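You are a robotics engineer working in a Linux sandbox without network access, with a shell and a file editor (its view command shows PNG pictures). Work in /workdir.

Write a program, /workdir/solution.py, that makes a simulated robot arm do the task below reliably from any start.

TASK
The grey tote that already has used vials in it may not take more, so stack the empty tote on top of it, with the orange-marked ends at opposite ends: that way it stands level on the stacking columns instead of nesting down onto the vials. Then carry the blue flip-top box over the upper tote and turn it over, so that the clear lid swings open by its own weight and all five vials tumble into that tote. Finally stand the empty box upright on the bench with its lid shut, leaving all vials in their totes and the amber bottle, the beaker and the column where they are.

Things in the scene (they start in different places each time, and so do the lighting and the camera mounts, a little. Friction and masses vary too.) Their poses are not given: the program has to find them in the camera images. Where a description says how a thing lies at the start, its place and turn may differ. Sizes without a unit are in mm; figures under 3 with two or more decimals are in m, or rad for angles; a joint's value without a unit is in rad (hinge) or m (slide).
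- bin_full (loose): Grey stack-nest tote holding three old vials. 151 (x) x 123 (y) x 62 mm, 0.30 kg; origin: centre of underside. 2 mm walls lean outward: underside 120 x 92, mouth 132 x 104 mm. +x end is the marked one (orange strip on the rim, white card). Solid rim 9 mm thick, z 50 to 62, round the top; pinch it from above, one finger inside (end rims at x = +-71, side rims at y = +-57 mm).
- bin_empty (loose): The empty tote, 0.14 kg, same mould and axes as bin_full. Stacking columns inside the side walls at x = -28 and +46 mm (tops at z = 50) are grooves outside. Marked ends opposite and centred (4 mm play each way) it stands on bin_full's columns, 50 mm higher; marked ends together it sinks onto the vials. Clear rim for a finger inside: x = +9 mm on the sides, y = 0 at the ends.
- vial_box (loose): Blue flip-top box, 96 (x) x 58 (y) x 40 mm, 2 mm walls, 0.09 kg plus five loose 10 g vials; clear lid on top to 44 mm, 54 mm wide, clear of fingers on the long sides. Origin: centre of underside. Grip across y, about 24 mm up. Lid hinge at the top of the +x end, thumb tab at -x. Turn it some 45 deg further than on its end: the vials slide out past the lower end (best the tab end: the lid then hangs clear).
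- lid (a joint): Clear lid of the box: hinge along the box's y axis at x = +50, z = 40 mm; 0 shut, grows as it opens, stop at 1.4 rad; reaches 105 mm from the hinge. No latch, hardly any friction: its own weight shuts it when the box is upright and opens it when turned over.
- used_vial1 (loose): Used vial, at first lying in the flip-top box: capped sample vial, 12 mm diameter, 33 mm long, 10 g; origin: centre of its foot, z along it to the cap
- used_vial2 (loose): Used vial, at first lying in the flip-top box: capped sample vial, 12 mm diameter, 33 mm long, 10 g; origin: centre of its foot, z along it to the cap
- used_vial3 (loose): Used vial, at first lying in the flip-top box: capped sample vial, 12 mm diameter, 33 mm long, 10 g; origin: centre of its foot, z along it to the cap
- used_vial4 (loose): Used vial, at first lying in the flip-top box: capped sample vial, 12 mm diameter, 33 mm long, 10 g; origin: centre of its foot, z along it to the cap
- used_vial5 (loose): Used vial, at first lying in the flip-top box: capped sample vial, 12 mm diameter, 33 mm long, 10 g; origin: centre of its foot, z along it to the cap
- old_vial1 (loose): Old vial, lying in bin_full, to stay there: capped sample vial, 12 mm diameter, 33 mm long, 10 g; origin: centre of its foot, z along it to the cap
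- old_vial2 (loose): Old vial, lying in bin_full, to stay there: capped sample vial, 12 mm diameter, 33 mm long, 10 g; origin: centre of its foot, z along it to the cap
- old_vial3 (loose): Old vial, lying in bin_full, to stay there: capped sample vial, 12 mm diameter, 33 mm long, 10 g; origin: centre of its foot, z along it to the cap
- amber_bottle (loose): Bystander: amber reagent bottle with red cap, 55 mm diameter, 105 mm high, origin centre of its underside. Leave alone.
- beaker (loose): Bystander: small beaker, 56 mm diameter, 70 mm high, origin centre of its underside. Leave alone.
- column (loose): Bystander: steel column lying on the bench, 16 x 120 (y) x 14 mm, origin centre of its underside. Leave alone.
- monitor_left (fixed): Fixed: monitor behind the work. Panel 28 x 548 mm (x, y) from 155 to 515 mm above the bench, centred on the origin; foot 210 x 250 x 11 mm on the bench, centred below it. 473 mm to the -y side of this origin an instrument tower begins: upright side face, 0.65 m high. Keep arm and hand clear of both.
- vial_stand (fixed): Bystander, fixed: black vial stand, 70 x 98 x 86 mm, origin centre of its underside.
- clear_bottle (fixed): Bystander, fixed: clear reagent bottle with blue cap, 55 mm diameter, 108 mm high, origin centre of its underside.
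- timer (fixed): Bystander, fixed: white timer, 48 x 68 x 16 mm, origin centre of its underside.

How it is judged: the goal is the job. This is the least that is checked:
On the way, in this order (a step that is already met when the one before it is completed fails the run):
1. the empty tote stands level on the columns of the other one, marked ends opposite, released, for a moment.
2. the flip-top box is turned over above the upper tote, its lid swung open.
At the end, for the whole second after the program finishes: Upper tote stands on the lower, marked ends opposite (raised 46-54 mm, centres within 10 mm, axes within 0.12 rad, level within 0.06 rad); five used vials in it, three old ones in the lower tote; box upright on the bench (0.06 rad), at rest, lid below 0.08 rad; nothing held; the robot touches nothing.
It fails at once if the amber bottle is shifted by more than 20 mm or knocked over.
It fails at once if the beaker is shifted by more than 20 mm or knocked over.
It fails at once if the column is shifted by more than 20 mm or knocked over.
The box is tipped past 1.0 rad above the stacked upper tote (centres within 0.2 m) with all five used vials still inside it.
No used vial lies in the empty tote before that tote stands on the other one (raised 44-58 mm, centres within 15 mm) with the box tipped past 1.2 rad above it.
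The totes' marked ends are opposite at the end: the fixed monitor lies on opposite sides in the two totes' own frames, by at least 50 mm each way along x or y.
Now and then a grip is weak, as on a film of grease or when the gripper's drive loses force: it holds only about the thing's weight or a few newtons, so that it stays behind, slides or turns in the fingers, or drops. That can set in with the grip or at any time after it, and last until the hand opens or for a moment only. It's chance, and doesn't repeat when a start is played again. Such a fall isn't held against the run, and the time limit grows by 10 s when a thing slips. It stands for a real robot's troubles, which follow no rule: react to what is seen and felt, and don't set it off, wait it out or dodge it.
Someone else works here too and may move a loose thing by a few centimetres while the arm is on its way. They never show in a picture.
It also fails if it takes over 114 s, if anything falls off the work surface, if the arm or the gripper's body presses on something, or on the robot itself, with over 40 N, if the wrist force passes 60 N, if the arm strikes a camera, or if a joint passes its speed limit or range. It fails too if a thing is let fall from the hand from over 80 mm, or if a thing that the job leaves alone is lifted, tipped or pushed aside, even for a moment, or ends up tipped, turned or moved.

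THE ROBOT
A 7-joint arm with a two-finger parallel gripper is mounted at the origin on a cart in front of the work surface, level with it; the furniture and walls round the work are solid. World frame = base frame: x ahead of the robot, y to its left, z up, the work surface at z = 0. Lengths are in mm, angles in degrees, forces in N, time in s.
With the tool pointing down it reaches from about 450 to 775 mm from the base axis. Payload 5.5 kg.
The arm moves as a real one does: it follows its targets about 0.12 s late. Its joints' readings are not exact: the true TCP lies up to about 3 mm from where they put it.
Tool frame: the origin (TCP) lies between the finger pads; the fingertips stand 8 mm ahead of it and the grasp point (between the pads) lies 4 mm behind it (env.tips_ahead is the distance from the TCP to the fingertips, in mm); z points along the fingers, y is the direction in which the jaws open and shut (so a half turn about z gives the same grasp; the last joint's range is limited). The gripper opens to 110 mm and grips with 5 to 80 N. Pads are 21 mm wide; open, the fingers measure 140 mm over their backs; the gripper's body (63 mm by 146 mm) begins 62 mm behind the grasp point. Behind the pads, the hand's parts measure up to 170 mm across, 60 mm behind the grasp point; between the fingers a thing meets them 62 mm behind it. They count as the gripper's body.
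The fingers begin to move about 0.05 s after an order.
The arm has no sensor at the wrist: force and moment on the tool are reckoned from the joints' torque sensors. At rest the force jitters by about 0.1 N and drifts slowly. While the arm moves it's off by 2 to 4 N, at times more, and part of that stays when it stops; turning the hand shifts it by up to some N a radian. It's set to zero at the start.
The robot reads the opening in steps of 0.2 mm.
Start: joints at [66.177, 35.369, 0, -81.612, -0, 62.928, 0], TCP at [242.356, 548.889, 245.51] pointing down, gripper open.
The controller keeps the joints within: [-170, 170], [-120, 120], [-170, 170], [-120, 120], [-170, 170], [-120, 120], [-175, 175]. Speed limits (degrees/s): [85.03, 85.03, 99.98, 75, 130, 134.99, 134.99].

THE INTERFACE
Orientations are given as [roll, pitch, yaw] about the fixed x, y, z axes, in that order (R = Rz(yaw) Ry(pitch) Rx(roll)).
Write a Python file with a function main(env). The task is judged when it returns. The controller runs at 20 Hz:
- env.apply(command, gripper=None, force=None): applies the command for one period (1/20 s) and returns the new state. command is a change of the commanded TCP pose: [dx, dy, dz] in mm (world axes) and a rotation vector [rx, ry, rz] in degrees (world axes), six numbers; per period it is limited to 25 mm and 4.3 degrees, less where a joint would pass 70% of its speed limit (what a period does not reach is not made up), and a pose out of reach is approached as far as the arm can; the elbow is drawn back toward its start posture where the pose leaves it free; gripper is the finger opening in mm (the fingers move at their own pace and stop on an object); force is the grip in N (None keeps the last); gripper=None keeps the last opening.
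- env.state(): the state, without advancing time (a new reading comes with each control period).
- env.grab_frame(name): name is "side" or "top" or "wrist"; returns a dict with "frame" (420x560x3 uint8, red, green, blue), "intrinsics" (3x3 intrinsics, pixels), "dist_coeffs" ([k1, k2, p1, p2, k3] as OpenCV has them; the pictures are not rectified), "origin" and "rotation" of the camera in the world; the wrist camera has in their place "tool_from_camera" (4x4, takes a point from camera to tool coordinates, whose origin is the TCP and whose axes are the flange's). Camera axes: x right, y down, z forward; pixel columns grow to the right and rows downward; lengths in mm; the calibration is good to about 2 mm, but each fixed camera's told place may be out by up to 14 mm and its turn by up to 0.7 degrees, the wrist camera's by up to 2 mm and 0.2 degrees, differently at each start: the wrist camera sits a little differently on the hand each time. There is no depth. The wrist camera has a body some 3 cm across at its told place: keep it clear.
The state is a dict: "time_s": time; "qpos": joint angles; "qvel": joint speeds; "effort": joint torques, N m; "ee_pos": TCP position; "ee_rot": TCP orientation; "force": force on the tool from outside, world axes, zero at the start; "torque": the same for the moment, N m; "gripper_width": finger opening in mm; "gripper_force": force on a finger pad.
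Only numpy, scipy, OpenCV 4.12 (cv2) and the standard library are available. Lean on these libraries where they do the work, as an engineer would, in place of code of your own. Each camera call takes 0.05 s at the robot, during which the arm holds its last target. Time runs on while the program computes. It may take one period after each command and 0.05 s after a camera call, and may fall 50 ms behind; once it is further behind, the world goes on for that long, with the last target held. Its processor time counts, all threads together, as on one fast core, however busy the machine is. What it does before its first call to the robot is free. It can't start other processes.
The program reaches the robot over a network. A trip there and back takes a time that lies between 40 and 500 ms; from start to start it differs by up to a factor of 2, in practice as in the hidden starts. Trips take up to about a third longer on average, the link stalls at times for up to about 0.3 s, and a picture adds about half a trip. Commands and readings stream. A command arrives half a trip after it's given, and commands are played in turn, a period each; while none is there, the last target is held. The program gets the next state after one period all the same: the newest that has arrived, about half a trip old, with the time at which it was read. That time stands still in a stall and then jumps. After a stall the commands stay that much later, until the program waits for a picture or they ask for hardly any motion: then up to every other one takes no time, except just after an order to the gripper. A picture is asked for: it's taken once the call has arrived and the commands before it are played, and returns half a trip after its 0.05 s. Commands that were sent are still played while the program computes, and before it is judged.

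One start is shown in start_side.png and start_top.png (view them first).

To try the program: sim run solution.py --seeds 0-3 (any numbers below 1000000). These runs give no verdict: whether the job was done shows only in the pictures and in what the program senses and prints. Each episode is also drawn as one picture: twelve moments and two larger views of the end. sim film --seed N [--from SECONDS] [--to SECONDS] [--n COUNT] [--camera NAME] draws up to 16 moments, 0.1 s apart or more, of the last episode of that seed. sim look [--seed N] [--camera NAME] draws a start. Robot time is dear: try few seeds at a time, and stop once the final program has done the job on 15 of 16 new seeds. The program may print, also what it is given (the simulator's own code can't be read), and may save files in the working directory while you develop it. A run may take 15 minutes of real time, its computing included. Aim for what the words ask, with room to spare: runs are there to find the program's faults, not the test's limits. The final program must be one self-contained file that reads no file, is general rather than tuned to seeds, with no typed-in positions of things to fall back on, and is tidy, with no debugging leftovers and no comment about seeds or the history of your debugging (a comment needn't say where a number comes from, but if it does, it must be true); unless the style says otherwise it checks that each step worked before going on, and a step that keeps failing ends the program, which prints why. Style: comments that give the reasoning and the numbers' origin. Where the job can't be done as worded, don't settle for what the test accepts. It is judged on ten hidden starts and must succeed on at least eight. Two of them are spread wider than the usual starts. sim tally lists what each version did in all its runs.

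View /workdir/start_side.png

View /workdir/start_top.png

```bash
cd /workdir; ls -la; sim --help; sim run --help; sim look --help; sim film --help; nproc; python3 -c "import cv2,scipy,sys;print(cv2.__version__,scipy.__version__,sys.version)"; pip list 2>/dev/null
```

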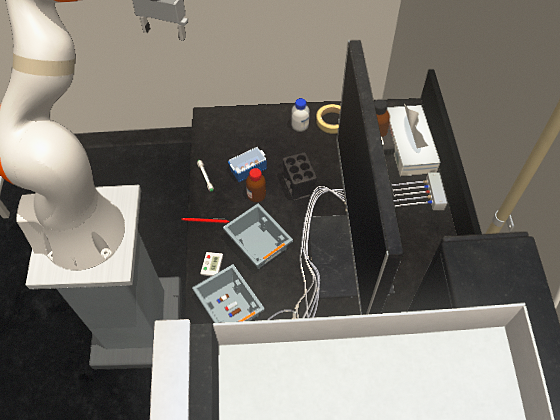

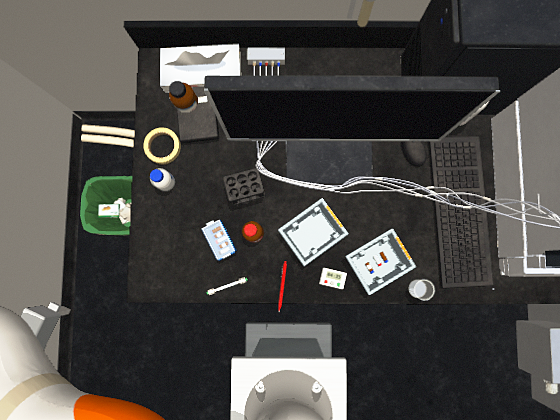

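```text
total 764
drwxr-xr-x  3 agent agent   4096 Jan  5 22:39 .
drwxr-xr-x 23 root  root    4096 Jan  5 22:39 ..
drwxr-xr-x  2 agent agent   4096 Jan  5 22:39 pics
-rw-r--r--  1 agent agent 360643 Jan  1  1970 start_side.png
-rw-r--r--  1 agent agent 402691 Jan  1  1970 start_top.png
usage: sim [-h] {run,look,film,tally} ...

positional arguments:
  {run,look,film,tally}

options:
  -h, --help            show this help message and exit
usage: sim run [-h] [--seeds SEEDS] [--film] program

positional arguments:
  program

options:
  -h, --help     show this help message and exit
  --seeds SEEDS
  --film
usage: sim look [-h] [--seed SEED] [--camera CAMERA]

options:
  -h, --help       show this help message and exit
  --seed SEED
  --camera CAMERA
usage: sim film [-h] [--seed SEED] [--from START] [--to STOP] [--n N]
                [--camera CAMERA]

options:
  -h, --help       show this help message and exit
  --seed SEED
  --from START
  --to STOP
  --n N
  --camera CAMERA
4
4.12.0 1.16.1 3.13.15 (main, Aug  5 2026, 12:25:43) [GCC 15.3.0]
```

```bash
cd /workdir; mkdir -p dev data; cat > dev/grab.py <<'E'
import numpy as np, pickle, time, os, cv2
def main(env):
    s=env.state(); print(s, env.tips_ahead, [a for a in dir(env) if not a.startswith('_')])
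    d={}
    for n in ('top','side','wrist'):
        f=env.grab_frame(n); d[n]=f
        print(n,{k:np.round(v,3).tolist() for k,v in f.items() if k!='frame'}, env.state()['time_s'])
    d['state']=s
    tag='%d'%(abs(d['top']['origin'][0])*1000)
    print('tag',tag)
    pickle.dump(d,open('data/start_%s.pkl'%tag,'wb'))
E
time sim run dev/grab.py --seeds 0-1; ls data pics; for s in 2 3; do sim look --seed $s --camera top; done
```

```text
seed 0: ran (2.49 s)
  peaks (forces smoothed over 0.04 s; joint_speed as a share of its limit): {'wrist_N': 0.04, 'joint_speed': 0.0}
  printed:
    {'time_s': 0.0, 'qpos': array([ 6.61763346e+01,  3.53685313e+01,  5.63548080e-04, -8.16119741e+01,
            3.08745432e-06,  6.29272336e+01,  5.54461818e-04]), 'qvel': array([-0.0420879 , -0.02245522, -0.0373812 , -0.01588408,  0.02056626,
            0.03840945,  0.01031678]), 'effort': array([-2.45242718e-02, -6.02302115e+01, -5.03757682e-01,  2.46749125e+01,
           -6.40185487e-01,  1.45778546e-02,  2.34574264e-02]), 'ee_pos': array([242.35617619, 548.89444855, 245.51268214]), 'ee_rot': array([ 1.79999670e+02,  9.22610556e-02, -1.13823762e+02]), 'force': array([0., 0., 0.]), 'torque': array([-0.00292537, -0.00189223, -0.00440021]), 'gripper_force': 0.0, 'gripper_width': 110.594} 8.0 ['Unreachable', 'apply', 'grab_frame', 'state', 'tips_ahead']
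    top {'intrinsics': [[475.677, 0.0, 284.255], [0.0, 475.677, 205.645], [0.0, 0.0, 1.0]], 'dist_coeffs': [-0.032, 0.0, 0.0, 0.0, 0.0], 'origin': [413.833, 23.183, 1364.948], 'rotation': [-173.211, -0.072, -90.174]} 0.2667
    side {'intrinsics': [[567.109, 0.0, 279.375], [0.0, 567.109, 213.636], [0.0, 0.0, 1.0]], 'dist_coeffs': [-0.17, 0.0, 0.0, 0.0, 0.0], 'origin': [497.996, -846.712, 1336.263], 'rotation': [-146.6, 1.154, -4.432]} 0.6667
    wrist {'intrinsics': [[411.138, 0.0, 281.499], [0.0, 411.138, 210.579], [0.0, 0.0, 1.0]], 'dist_coeffs': [-0.043, 0.0, 0.0, 0.0, 0.0], 'tool_from_camera': [[-0.0, 0.962, 0.272, -69.555], [-1.0, -0.0, -0.001, -0.348], [-0.001, -0.272, 0.962, -130.149], [0.0, 0.0, 0.0, 1.0]]} 1.0917
    tag 413832
seed 1: ran (2.51 s)
  peaks (forces smoothed over 0.04 s; joint_speed as a share of its limit): {'wrist_N': 0.04, 'joint_speed': 0.0}
  printed:
    {'time_s': 0.0, 'qpos': array([ 6.61766910e+01,  3.53688579e+01,  6.65276217e-05, -8.16123289e+01,
            1.03763844e-04,  6.29281762e+01, -1.49973205e-04]), 'qvel': array([-0.03602982, -0.00706987,  0.04165819,  0.01995521,  0.02576655,
            0.0069633 ,  0.02218566]), 'effort': array([-2.11200529e-02, -6.02048809e+01, -4.91580329e-01,  2.47050658e+01,
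           -6.17621291e-01,  2.43065879e-02,  2.30608170e-02]), 'ee_pos': array([242.3535389 , 548.88685171, 245.50704471]), 'ee_rot': array([ 1.79999869e+02,  9.06370152e-02, -1.13823152e+02]), 'force': array([0., 0., 0.]), 'torque': array([ 0.00434218, -0.0099347 ,  0.00293928]), 'gripper_force': 0.0, 'gripper_width': 110.594} 8.0 ['Unreachable', 'apply', 'grab_frame', 'state', 'tips_ahead']
    top {'intrinsics': [[475.677, 0.0, 284.255], [0.0, 475.677, 205.645], [0.0, 0.0, 1.0]], 'dist_coeffs': [-0.032, 0.0, 0.0, 0.0, 0.0], 'origin': [403.715, 15.512, 1354.112], 'rotation': [-174.579, 0.028, -91.086]} 0.275
    side {'intrinsics': [[567.109, 0.0, 279.375], [0.0, 567.109, 213.636], [0.0, 0.0, 1.0]], 'dist_coeffs': [-0.17, 0.0, 0.0, 0.0, 0.0], 'origin': [515.802, -842.552, 1360.427], 'rotation': [-148.117, 0.538, -3.006]} 0.6083
    wrist {'intrinsics': [[411.138, 0.0, 281.499], [0.0, 411.138, 210.579], [0.0, 0.0, 1.0]], 'dist_coeffs': [-0.043, 0.0, 0.0, 0.0, 0.0], 'tool_from_camera': [[-0.0, 0.962, 0.272, -69.555], [-1.0, -0.0, -0.001, -0.349], [-0.001, -0.272, 0.962, -130.146], [0.0, 0.0, 0.0, 1.0]]} 1.0917
    tag 403714
2 run
data:
start_403714.pkl
start_413832.pkl

pics:
picture: /workdir/pics/look_1.png
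picture: /workdir/pics/look_2.png

real	0m6.462s
user	0m0.030s
sys	0m0.004s
```

```bash
cd /workdir; for s in 4 5 6 7 8 9 10 11 12 13; do sim look --seed $s --camera top; done; python3 -c "
import cv2,numpy as np
ims=[cv2.imread('pics/look_%d.png'%i) for i in range(1,13)]
print(ims[0].shape)
ims=[cv2.resize(i[110:330,120:520],None,fx=1.5,fy=1.5,interpolation=cv2.INTER_CUBIC) for i in ims]
cv2.imwrite('dev/m.png',np.vstack([np.hstack(ims[i:i+3]) for i in range(0,12,3)]))"; ls pics
```

View /workdir/dev/m.png

```text
picture: /workdir/pics/look_3.png
picture: /workdir/pics/look_4.png
picture: /workdir/pics/look_5.png
picture: /workdir/pics/look_6.png
picture: /workdir/pics/look_7.png
picture: /workdir/pics/look_8.png
picture: /workdir/pics/look_9.png
picture: /workdir/pics/look_10.png
picture: /workdir/pics/look_11.png
picture: /workdir/pics/look_12.png
(420, 560, 3)
look_1.png
look_10.png
look_11.png
look_12.png
look_2.png
look_3.png
look_4.png
look_5.png
look_6.png
look_7.png
look_8.png
look_9.png
```

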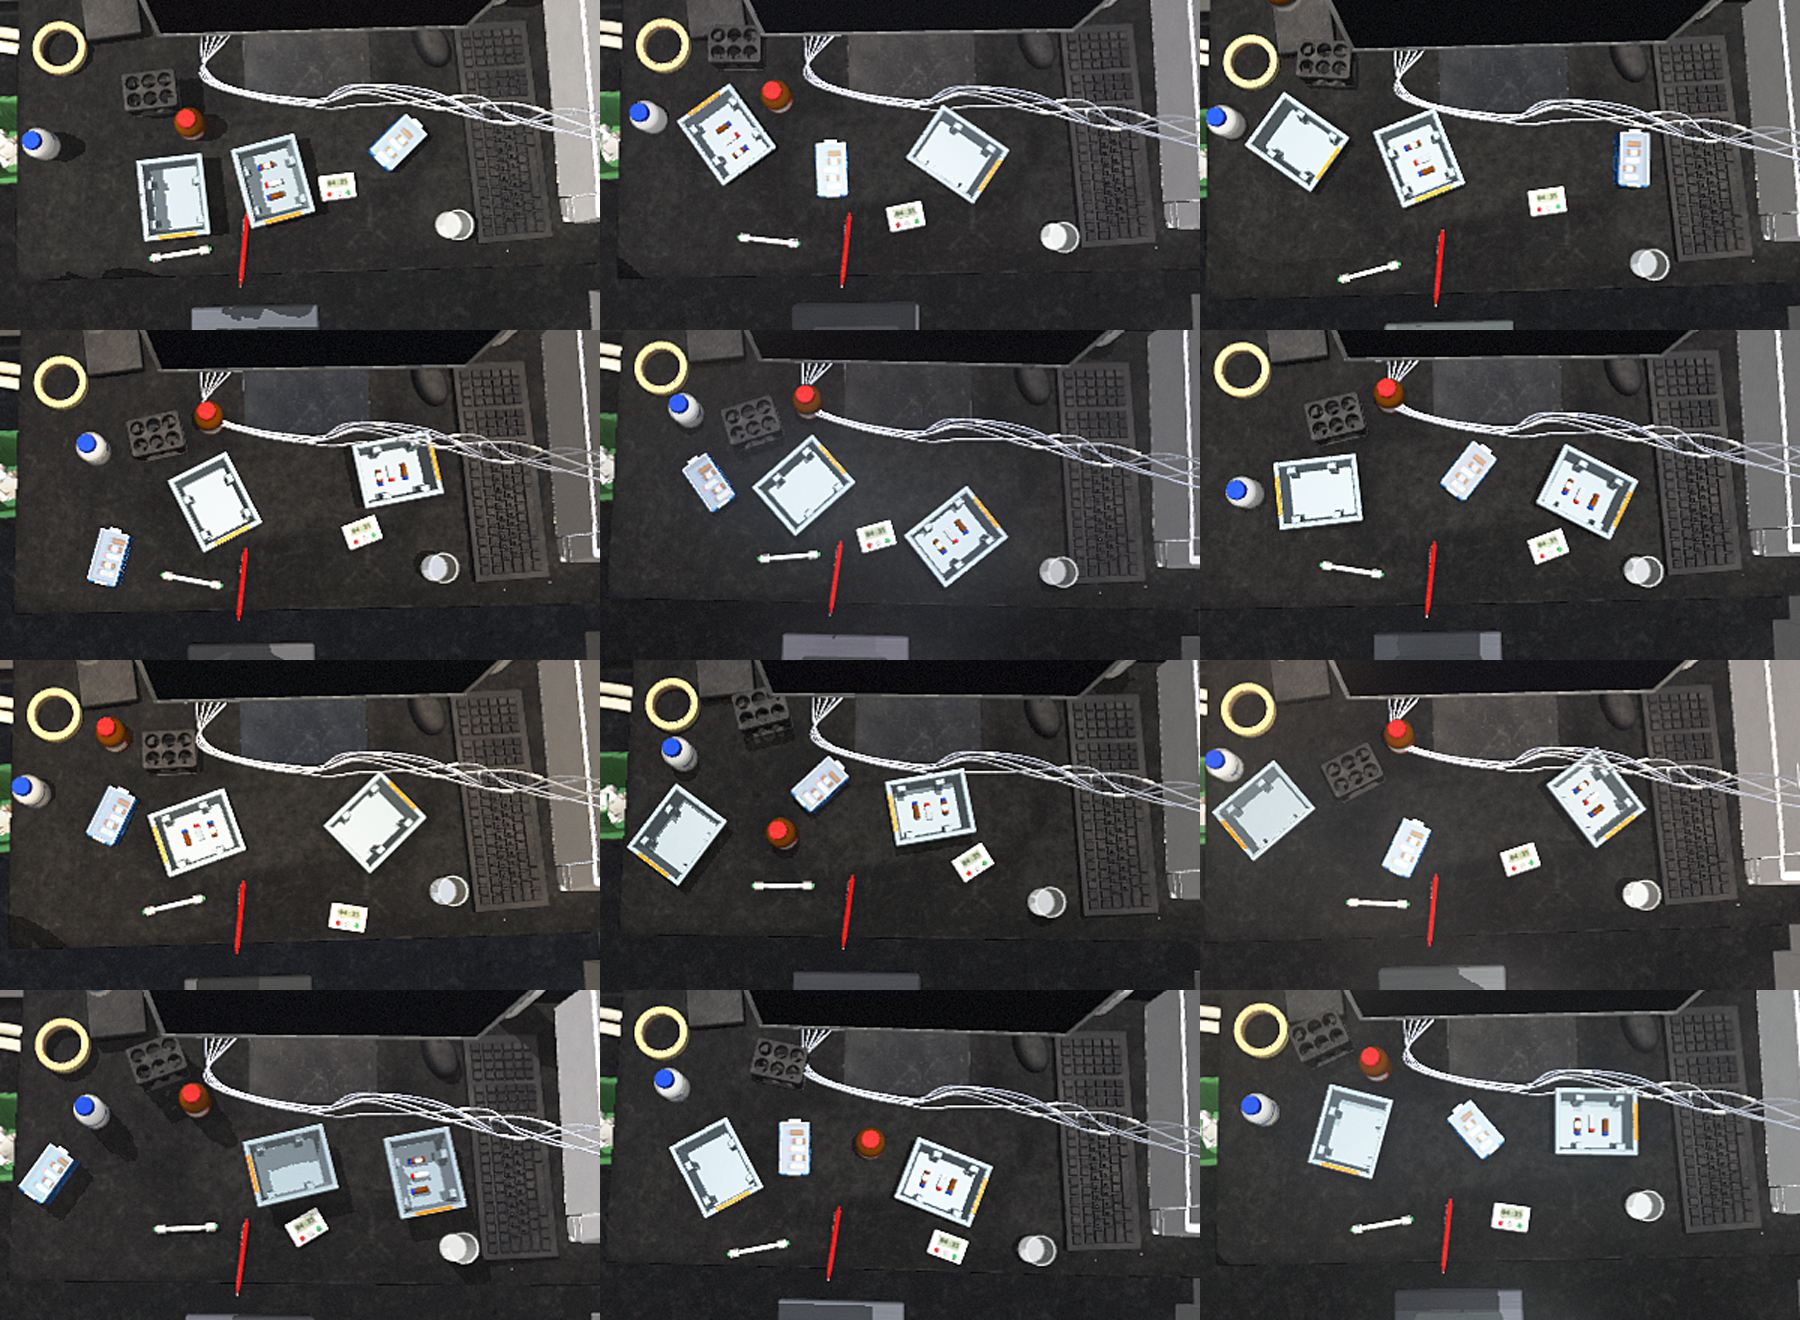

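```bash
cd /workdir; cat > dev/rect.py <<'E'
import pickle,cv2,numpy as np
from scipy.spatial.transform import Rotation as Ro
d=pickle.load(open('data/start_413832.pkl','rb'))
out=[]
for n in ('top','side'):
    f=d[n]
    R=Ro.from_euler('xyz',f['rotation'],degrees=True).as_matrix();o=np.array(f['origin'])
    X,Y=np.meshgrid(np.arange(1100,300,-1.),np.arange(700,-800,-1.),indexing='ij')
    P=(np.stack([X,Y,0*X],-1).reshape(-1,3)-o)@R
    uv=cv2.projectPoints(P,np.zeros(3),np.zeros(3),np.array(f['intrinsics']),np.array(f['dist_coeffs']))[0].reshape(*X.shape,2).astype('f4')
    im=cv2.remap(f['frame'][...,::-1],uv,None,cv2.INTER_CUBIC)
    for x in range(400,1100,100): cv2.line(im,(0,1100-x),(1500,1100-x),(0,120,0));cv2.putText(im,str(x),(0,1100-x),0,.5,(0,255,0))
    for y in range(-700,700,100): cv2.line(im,(700-y,0),(700-y,800),(0,120,0));cv2.putText(im,str(y),(700-y,15),0,.5,(0,255,0))
    out.append(im)
cv2.imwrite('dev/m.png',np.vstack(out))
E
python3 dev/rect.py; ls pics . 
```

View /workdir/dev/m.png

```text
.:
data
dev
pics
start_side.png
start_top.png

pics:
look_1.png
look_10.png
look_11.png
look_12.png
look_2.png
look_3.png
look_4.png
look_5.png
look_6.png
look_7.png
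look_8.png
look_9.png
```

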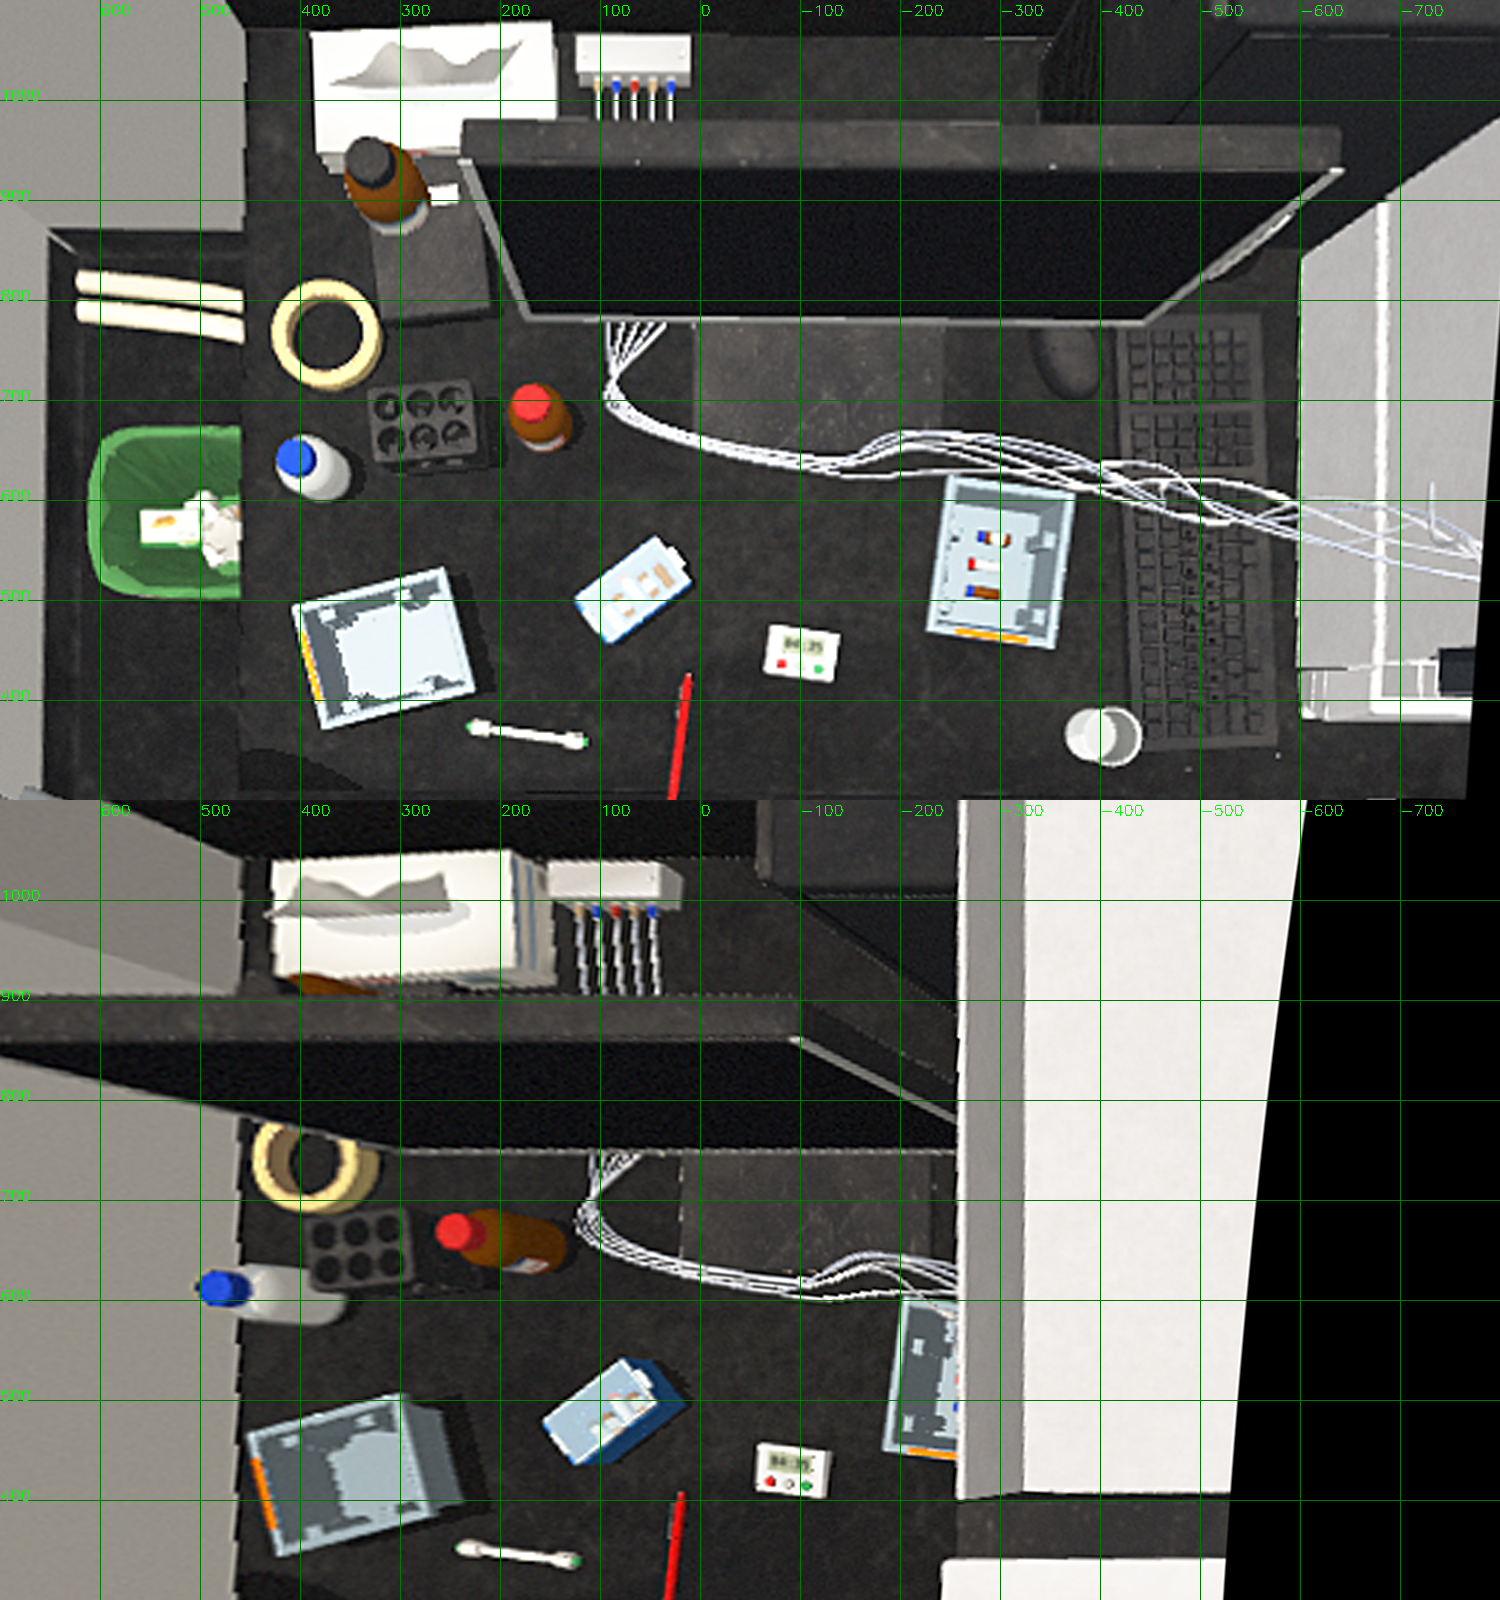

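```bash
cd /workdir; cat > dev/survey.py <<'E'
import numpy as np, pickle
from scipy.spatial.transform import Rotation as Ro
def main(env):
    log=[];fr=[]
    s=env.state(); P=[np.array(s['ee_pos']),Ro.from_euler('xyz',s['ee_rot'],degrees=True)]
    def ap(c,**k):
        s=env.apply(c,**k); log.append((np.array(c),s)); return s
    def go(p,R,v=250,w=45,g=None):
        d=np.array(p)-P[0]; r=(R*P[1].inv()).as_rotvec(degrees=True)
        n=int(max(np.linalg.norm(d)/v,np.linalg.norm(r)/w,.4)*20*1.5)
        t=np.linspace(0,1,n+1);t=np.diff(3*t*t-2*t**3)
        for a in t: ap(np.r_[d*a,r*a],gripper=g)
        for i in range(16): s=ap(np.zeros(6))
        print(p,np.round(s['ee_pos']-p,2),np.round((R*Ro.from_euler('xyz',s['ee_rot'],degrees=True).inv()).as_rotvec(degrees=True),2),np.round(s['qpos'],1),np.round(s['force'],1),s['gripper_width'],s['gripper_force'],s['time_s'])
        P[0]=np.array(s['ee_pos']);P[1]=Ro.from_euler('xyz',s['ee_rot'],degrees=True)
    def pic(*names):
        for n in names:
            t=env.state()['time_s'];f=env.grab_frame(n); fr.append((n,f,env.state()));print(n,t,env.state()['time_s'])
    D=lambda y,t=0:Ro.from_euler('xyz',[180,0,y],degrees=True)*Ro.from_euler('y',t,degrees=True)
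    pic('top')
    go([440,300,170],D(-150));pic('wrist','side')
    go([500,65,150],D(-220),g=80);pic('wrist','side','top')
    go([500,65,80],D(-220),g=80);pic('wrist')
    go([500,65,170],D(-180),g=40);pic('wrist','side')
    go([520,-280,170],D(-180),g=0);pic('wrist','top')
    go([520,-100,260],D(-90),g=58);pic('wrist','side')
    go([520,-100,260],D(-90,80));pic('wrist','side','top')
    go([520,-100,260],D(-90,80))
    go([520,-100,260],D(-90,-60));pic('wrist','side','top')
    go([520,-100,260],D(-90,-60))
    pickle.dump((log,fr),open('data/survey.pkl','wb'))
E
sim run dev/survey.py --seeds 0; python3 -c "
import pickle,cv2,numpy as np
log,fr=pickle.load(open('data/survey.pkl','rb'))
for k in ('wrist','side','top'):
  ims=[f['frame'][...,::-1] for n,f,s in fr if n==k]
  while len(ims)%3: ims.append(ims[0]*0)
  cv2.imwrite('dev/%s.png'%k,np.vstack([np.hstack(ims[i:i+3]) for i in range(0,len(ims),3)]))"
```

View /workdir/dev/wrist.png

View /workdir/dev/side.png

```text
seed 0: ran (37.78 s)
  peaks (forces smoothed over 0.04 s; joint_speed as a share of its limit): {'wrist_N': 2.64, 'joint_speed': 0.43}
  printed:
    top 0.0 0.2667
    [440, 300, 170] [-0.   -0.01 -0.01] [ 0. -0. -0.] [ 39.5  33.8  -7.  -97.8   5.1  48.8   0.3] [ 3.8 -1.5 -0.9] 110.594 0.0 2.9917
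    wrist 2.9917 3.4917
    side 3.4917 3.9083
    [500, 65, 150] [-0. -0.  0.] [-0.  0.  0.] [  17.8   33.3  -13.5 -103.4   10.5   44.5   38.9] [ 3.9 -8.8 -0.4] 80.102 0.0 7.0083
    wrist 7.0083 7.425
    side 7.425 7.8333
    top 7.8333 8.2417
    [500, 65, 80] [ 0. -0.  0.] [ 0.  0. -0.] [  13.    40.5   -7.3 -104.2    8.1   35.9   40.9] [  4.7 -10.1   0.8] 80.102 0.0 9.6583
    wrist 9.6583 10.0583
    [500, 65, 170] [-0.   -0.   -0.01] [ 0. -0. -0.] [   5.    30.7    3.1 -102.9   -2.2   46.5    9.2] [ 6.4 -5.2 -1.7] 39.93 0.0 12.1917
    wrist 12.1917 12.6417
    side 12.6417 13.05
    [520, -280, 170] [0.   0.   0.01] [-0.  0.  0.] [-28.   39.8  -0.4 -86.6   0.3  53.6 -28.5] [ 5.1 -4.7 -1.2] 0.484 0.0 15.9417
    wrist 15.9417 16.35
    top 16.35 16.7917
    [520, -100, 260] [ 0.   -0.   -0.01] [ 0. -0. -0.] [-20.1  26.5  12.3 -94.3  -6.3  59.9 -95.9] [-3.3  0.3 -0.7] 58.08 0.0 20.5583
    wrist 20.5583 21.0167
    side 21.0167 21.4583
    [520, -100, 260] [-0.  0. -0.] [-0. -0. -0.] [ 34.7  51.7 -22.9 -95.8 -57.3  79.9 -39.2] [-4.8 -5.7 -6. ] 58.08 0.0 24.875
    wrist 24.875 25.575
    side 25.575 26.0833
    top 26.0833 26.45
    [520, -100, 260] [0.   0.   0.01] [ 0.  0. -0.] [ 37.6  52.8 -27.2 -95.8 -54.6  77.6 -40.8] [-4.5 -6.1 -6. ] 58.08 0.0 27.85
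    [520, -100, 260] [-0.01  0.   -0.01] [ 0. -0. -0.] [ -43.5   48.1   16.5  -81.4   37.6   87.9 -132.9] [-4.8 -2.2  7.6] 58.08 0.0 33.2417
    wrist 33.2417 33.9333
    side 33.9333 34.35
    top 34.35 34.8083
    [520, -100, 260] [ 0.   -0.01  0.01] [-0.  0.  0.] [ -45.7   48.7   20.   -81.4   35.5   86.8 -131.4] [-4.9 -2.5  7.8] 58.08 0.0 36.225
seed 0 drawn, picture: /workdir/pics/film_3_0.png
1 run
```

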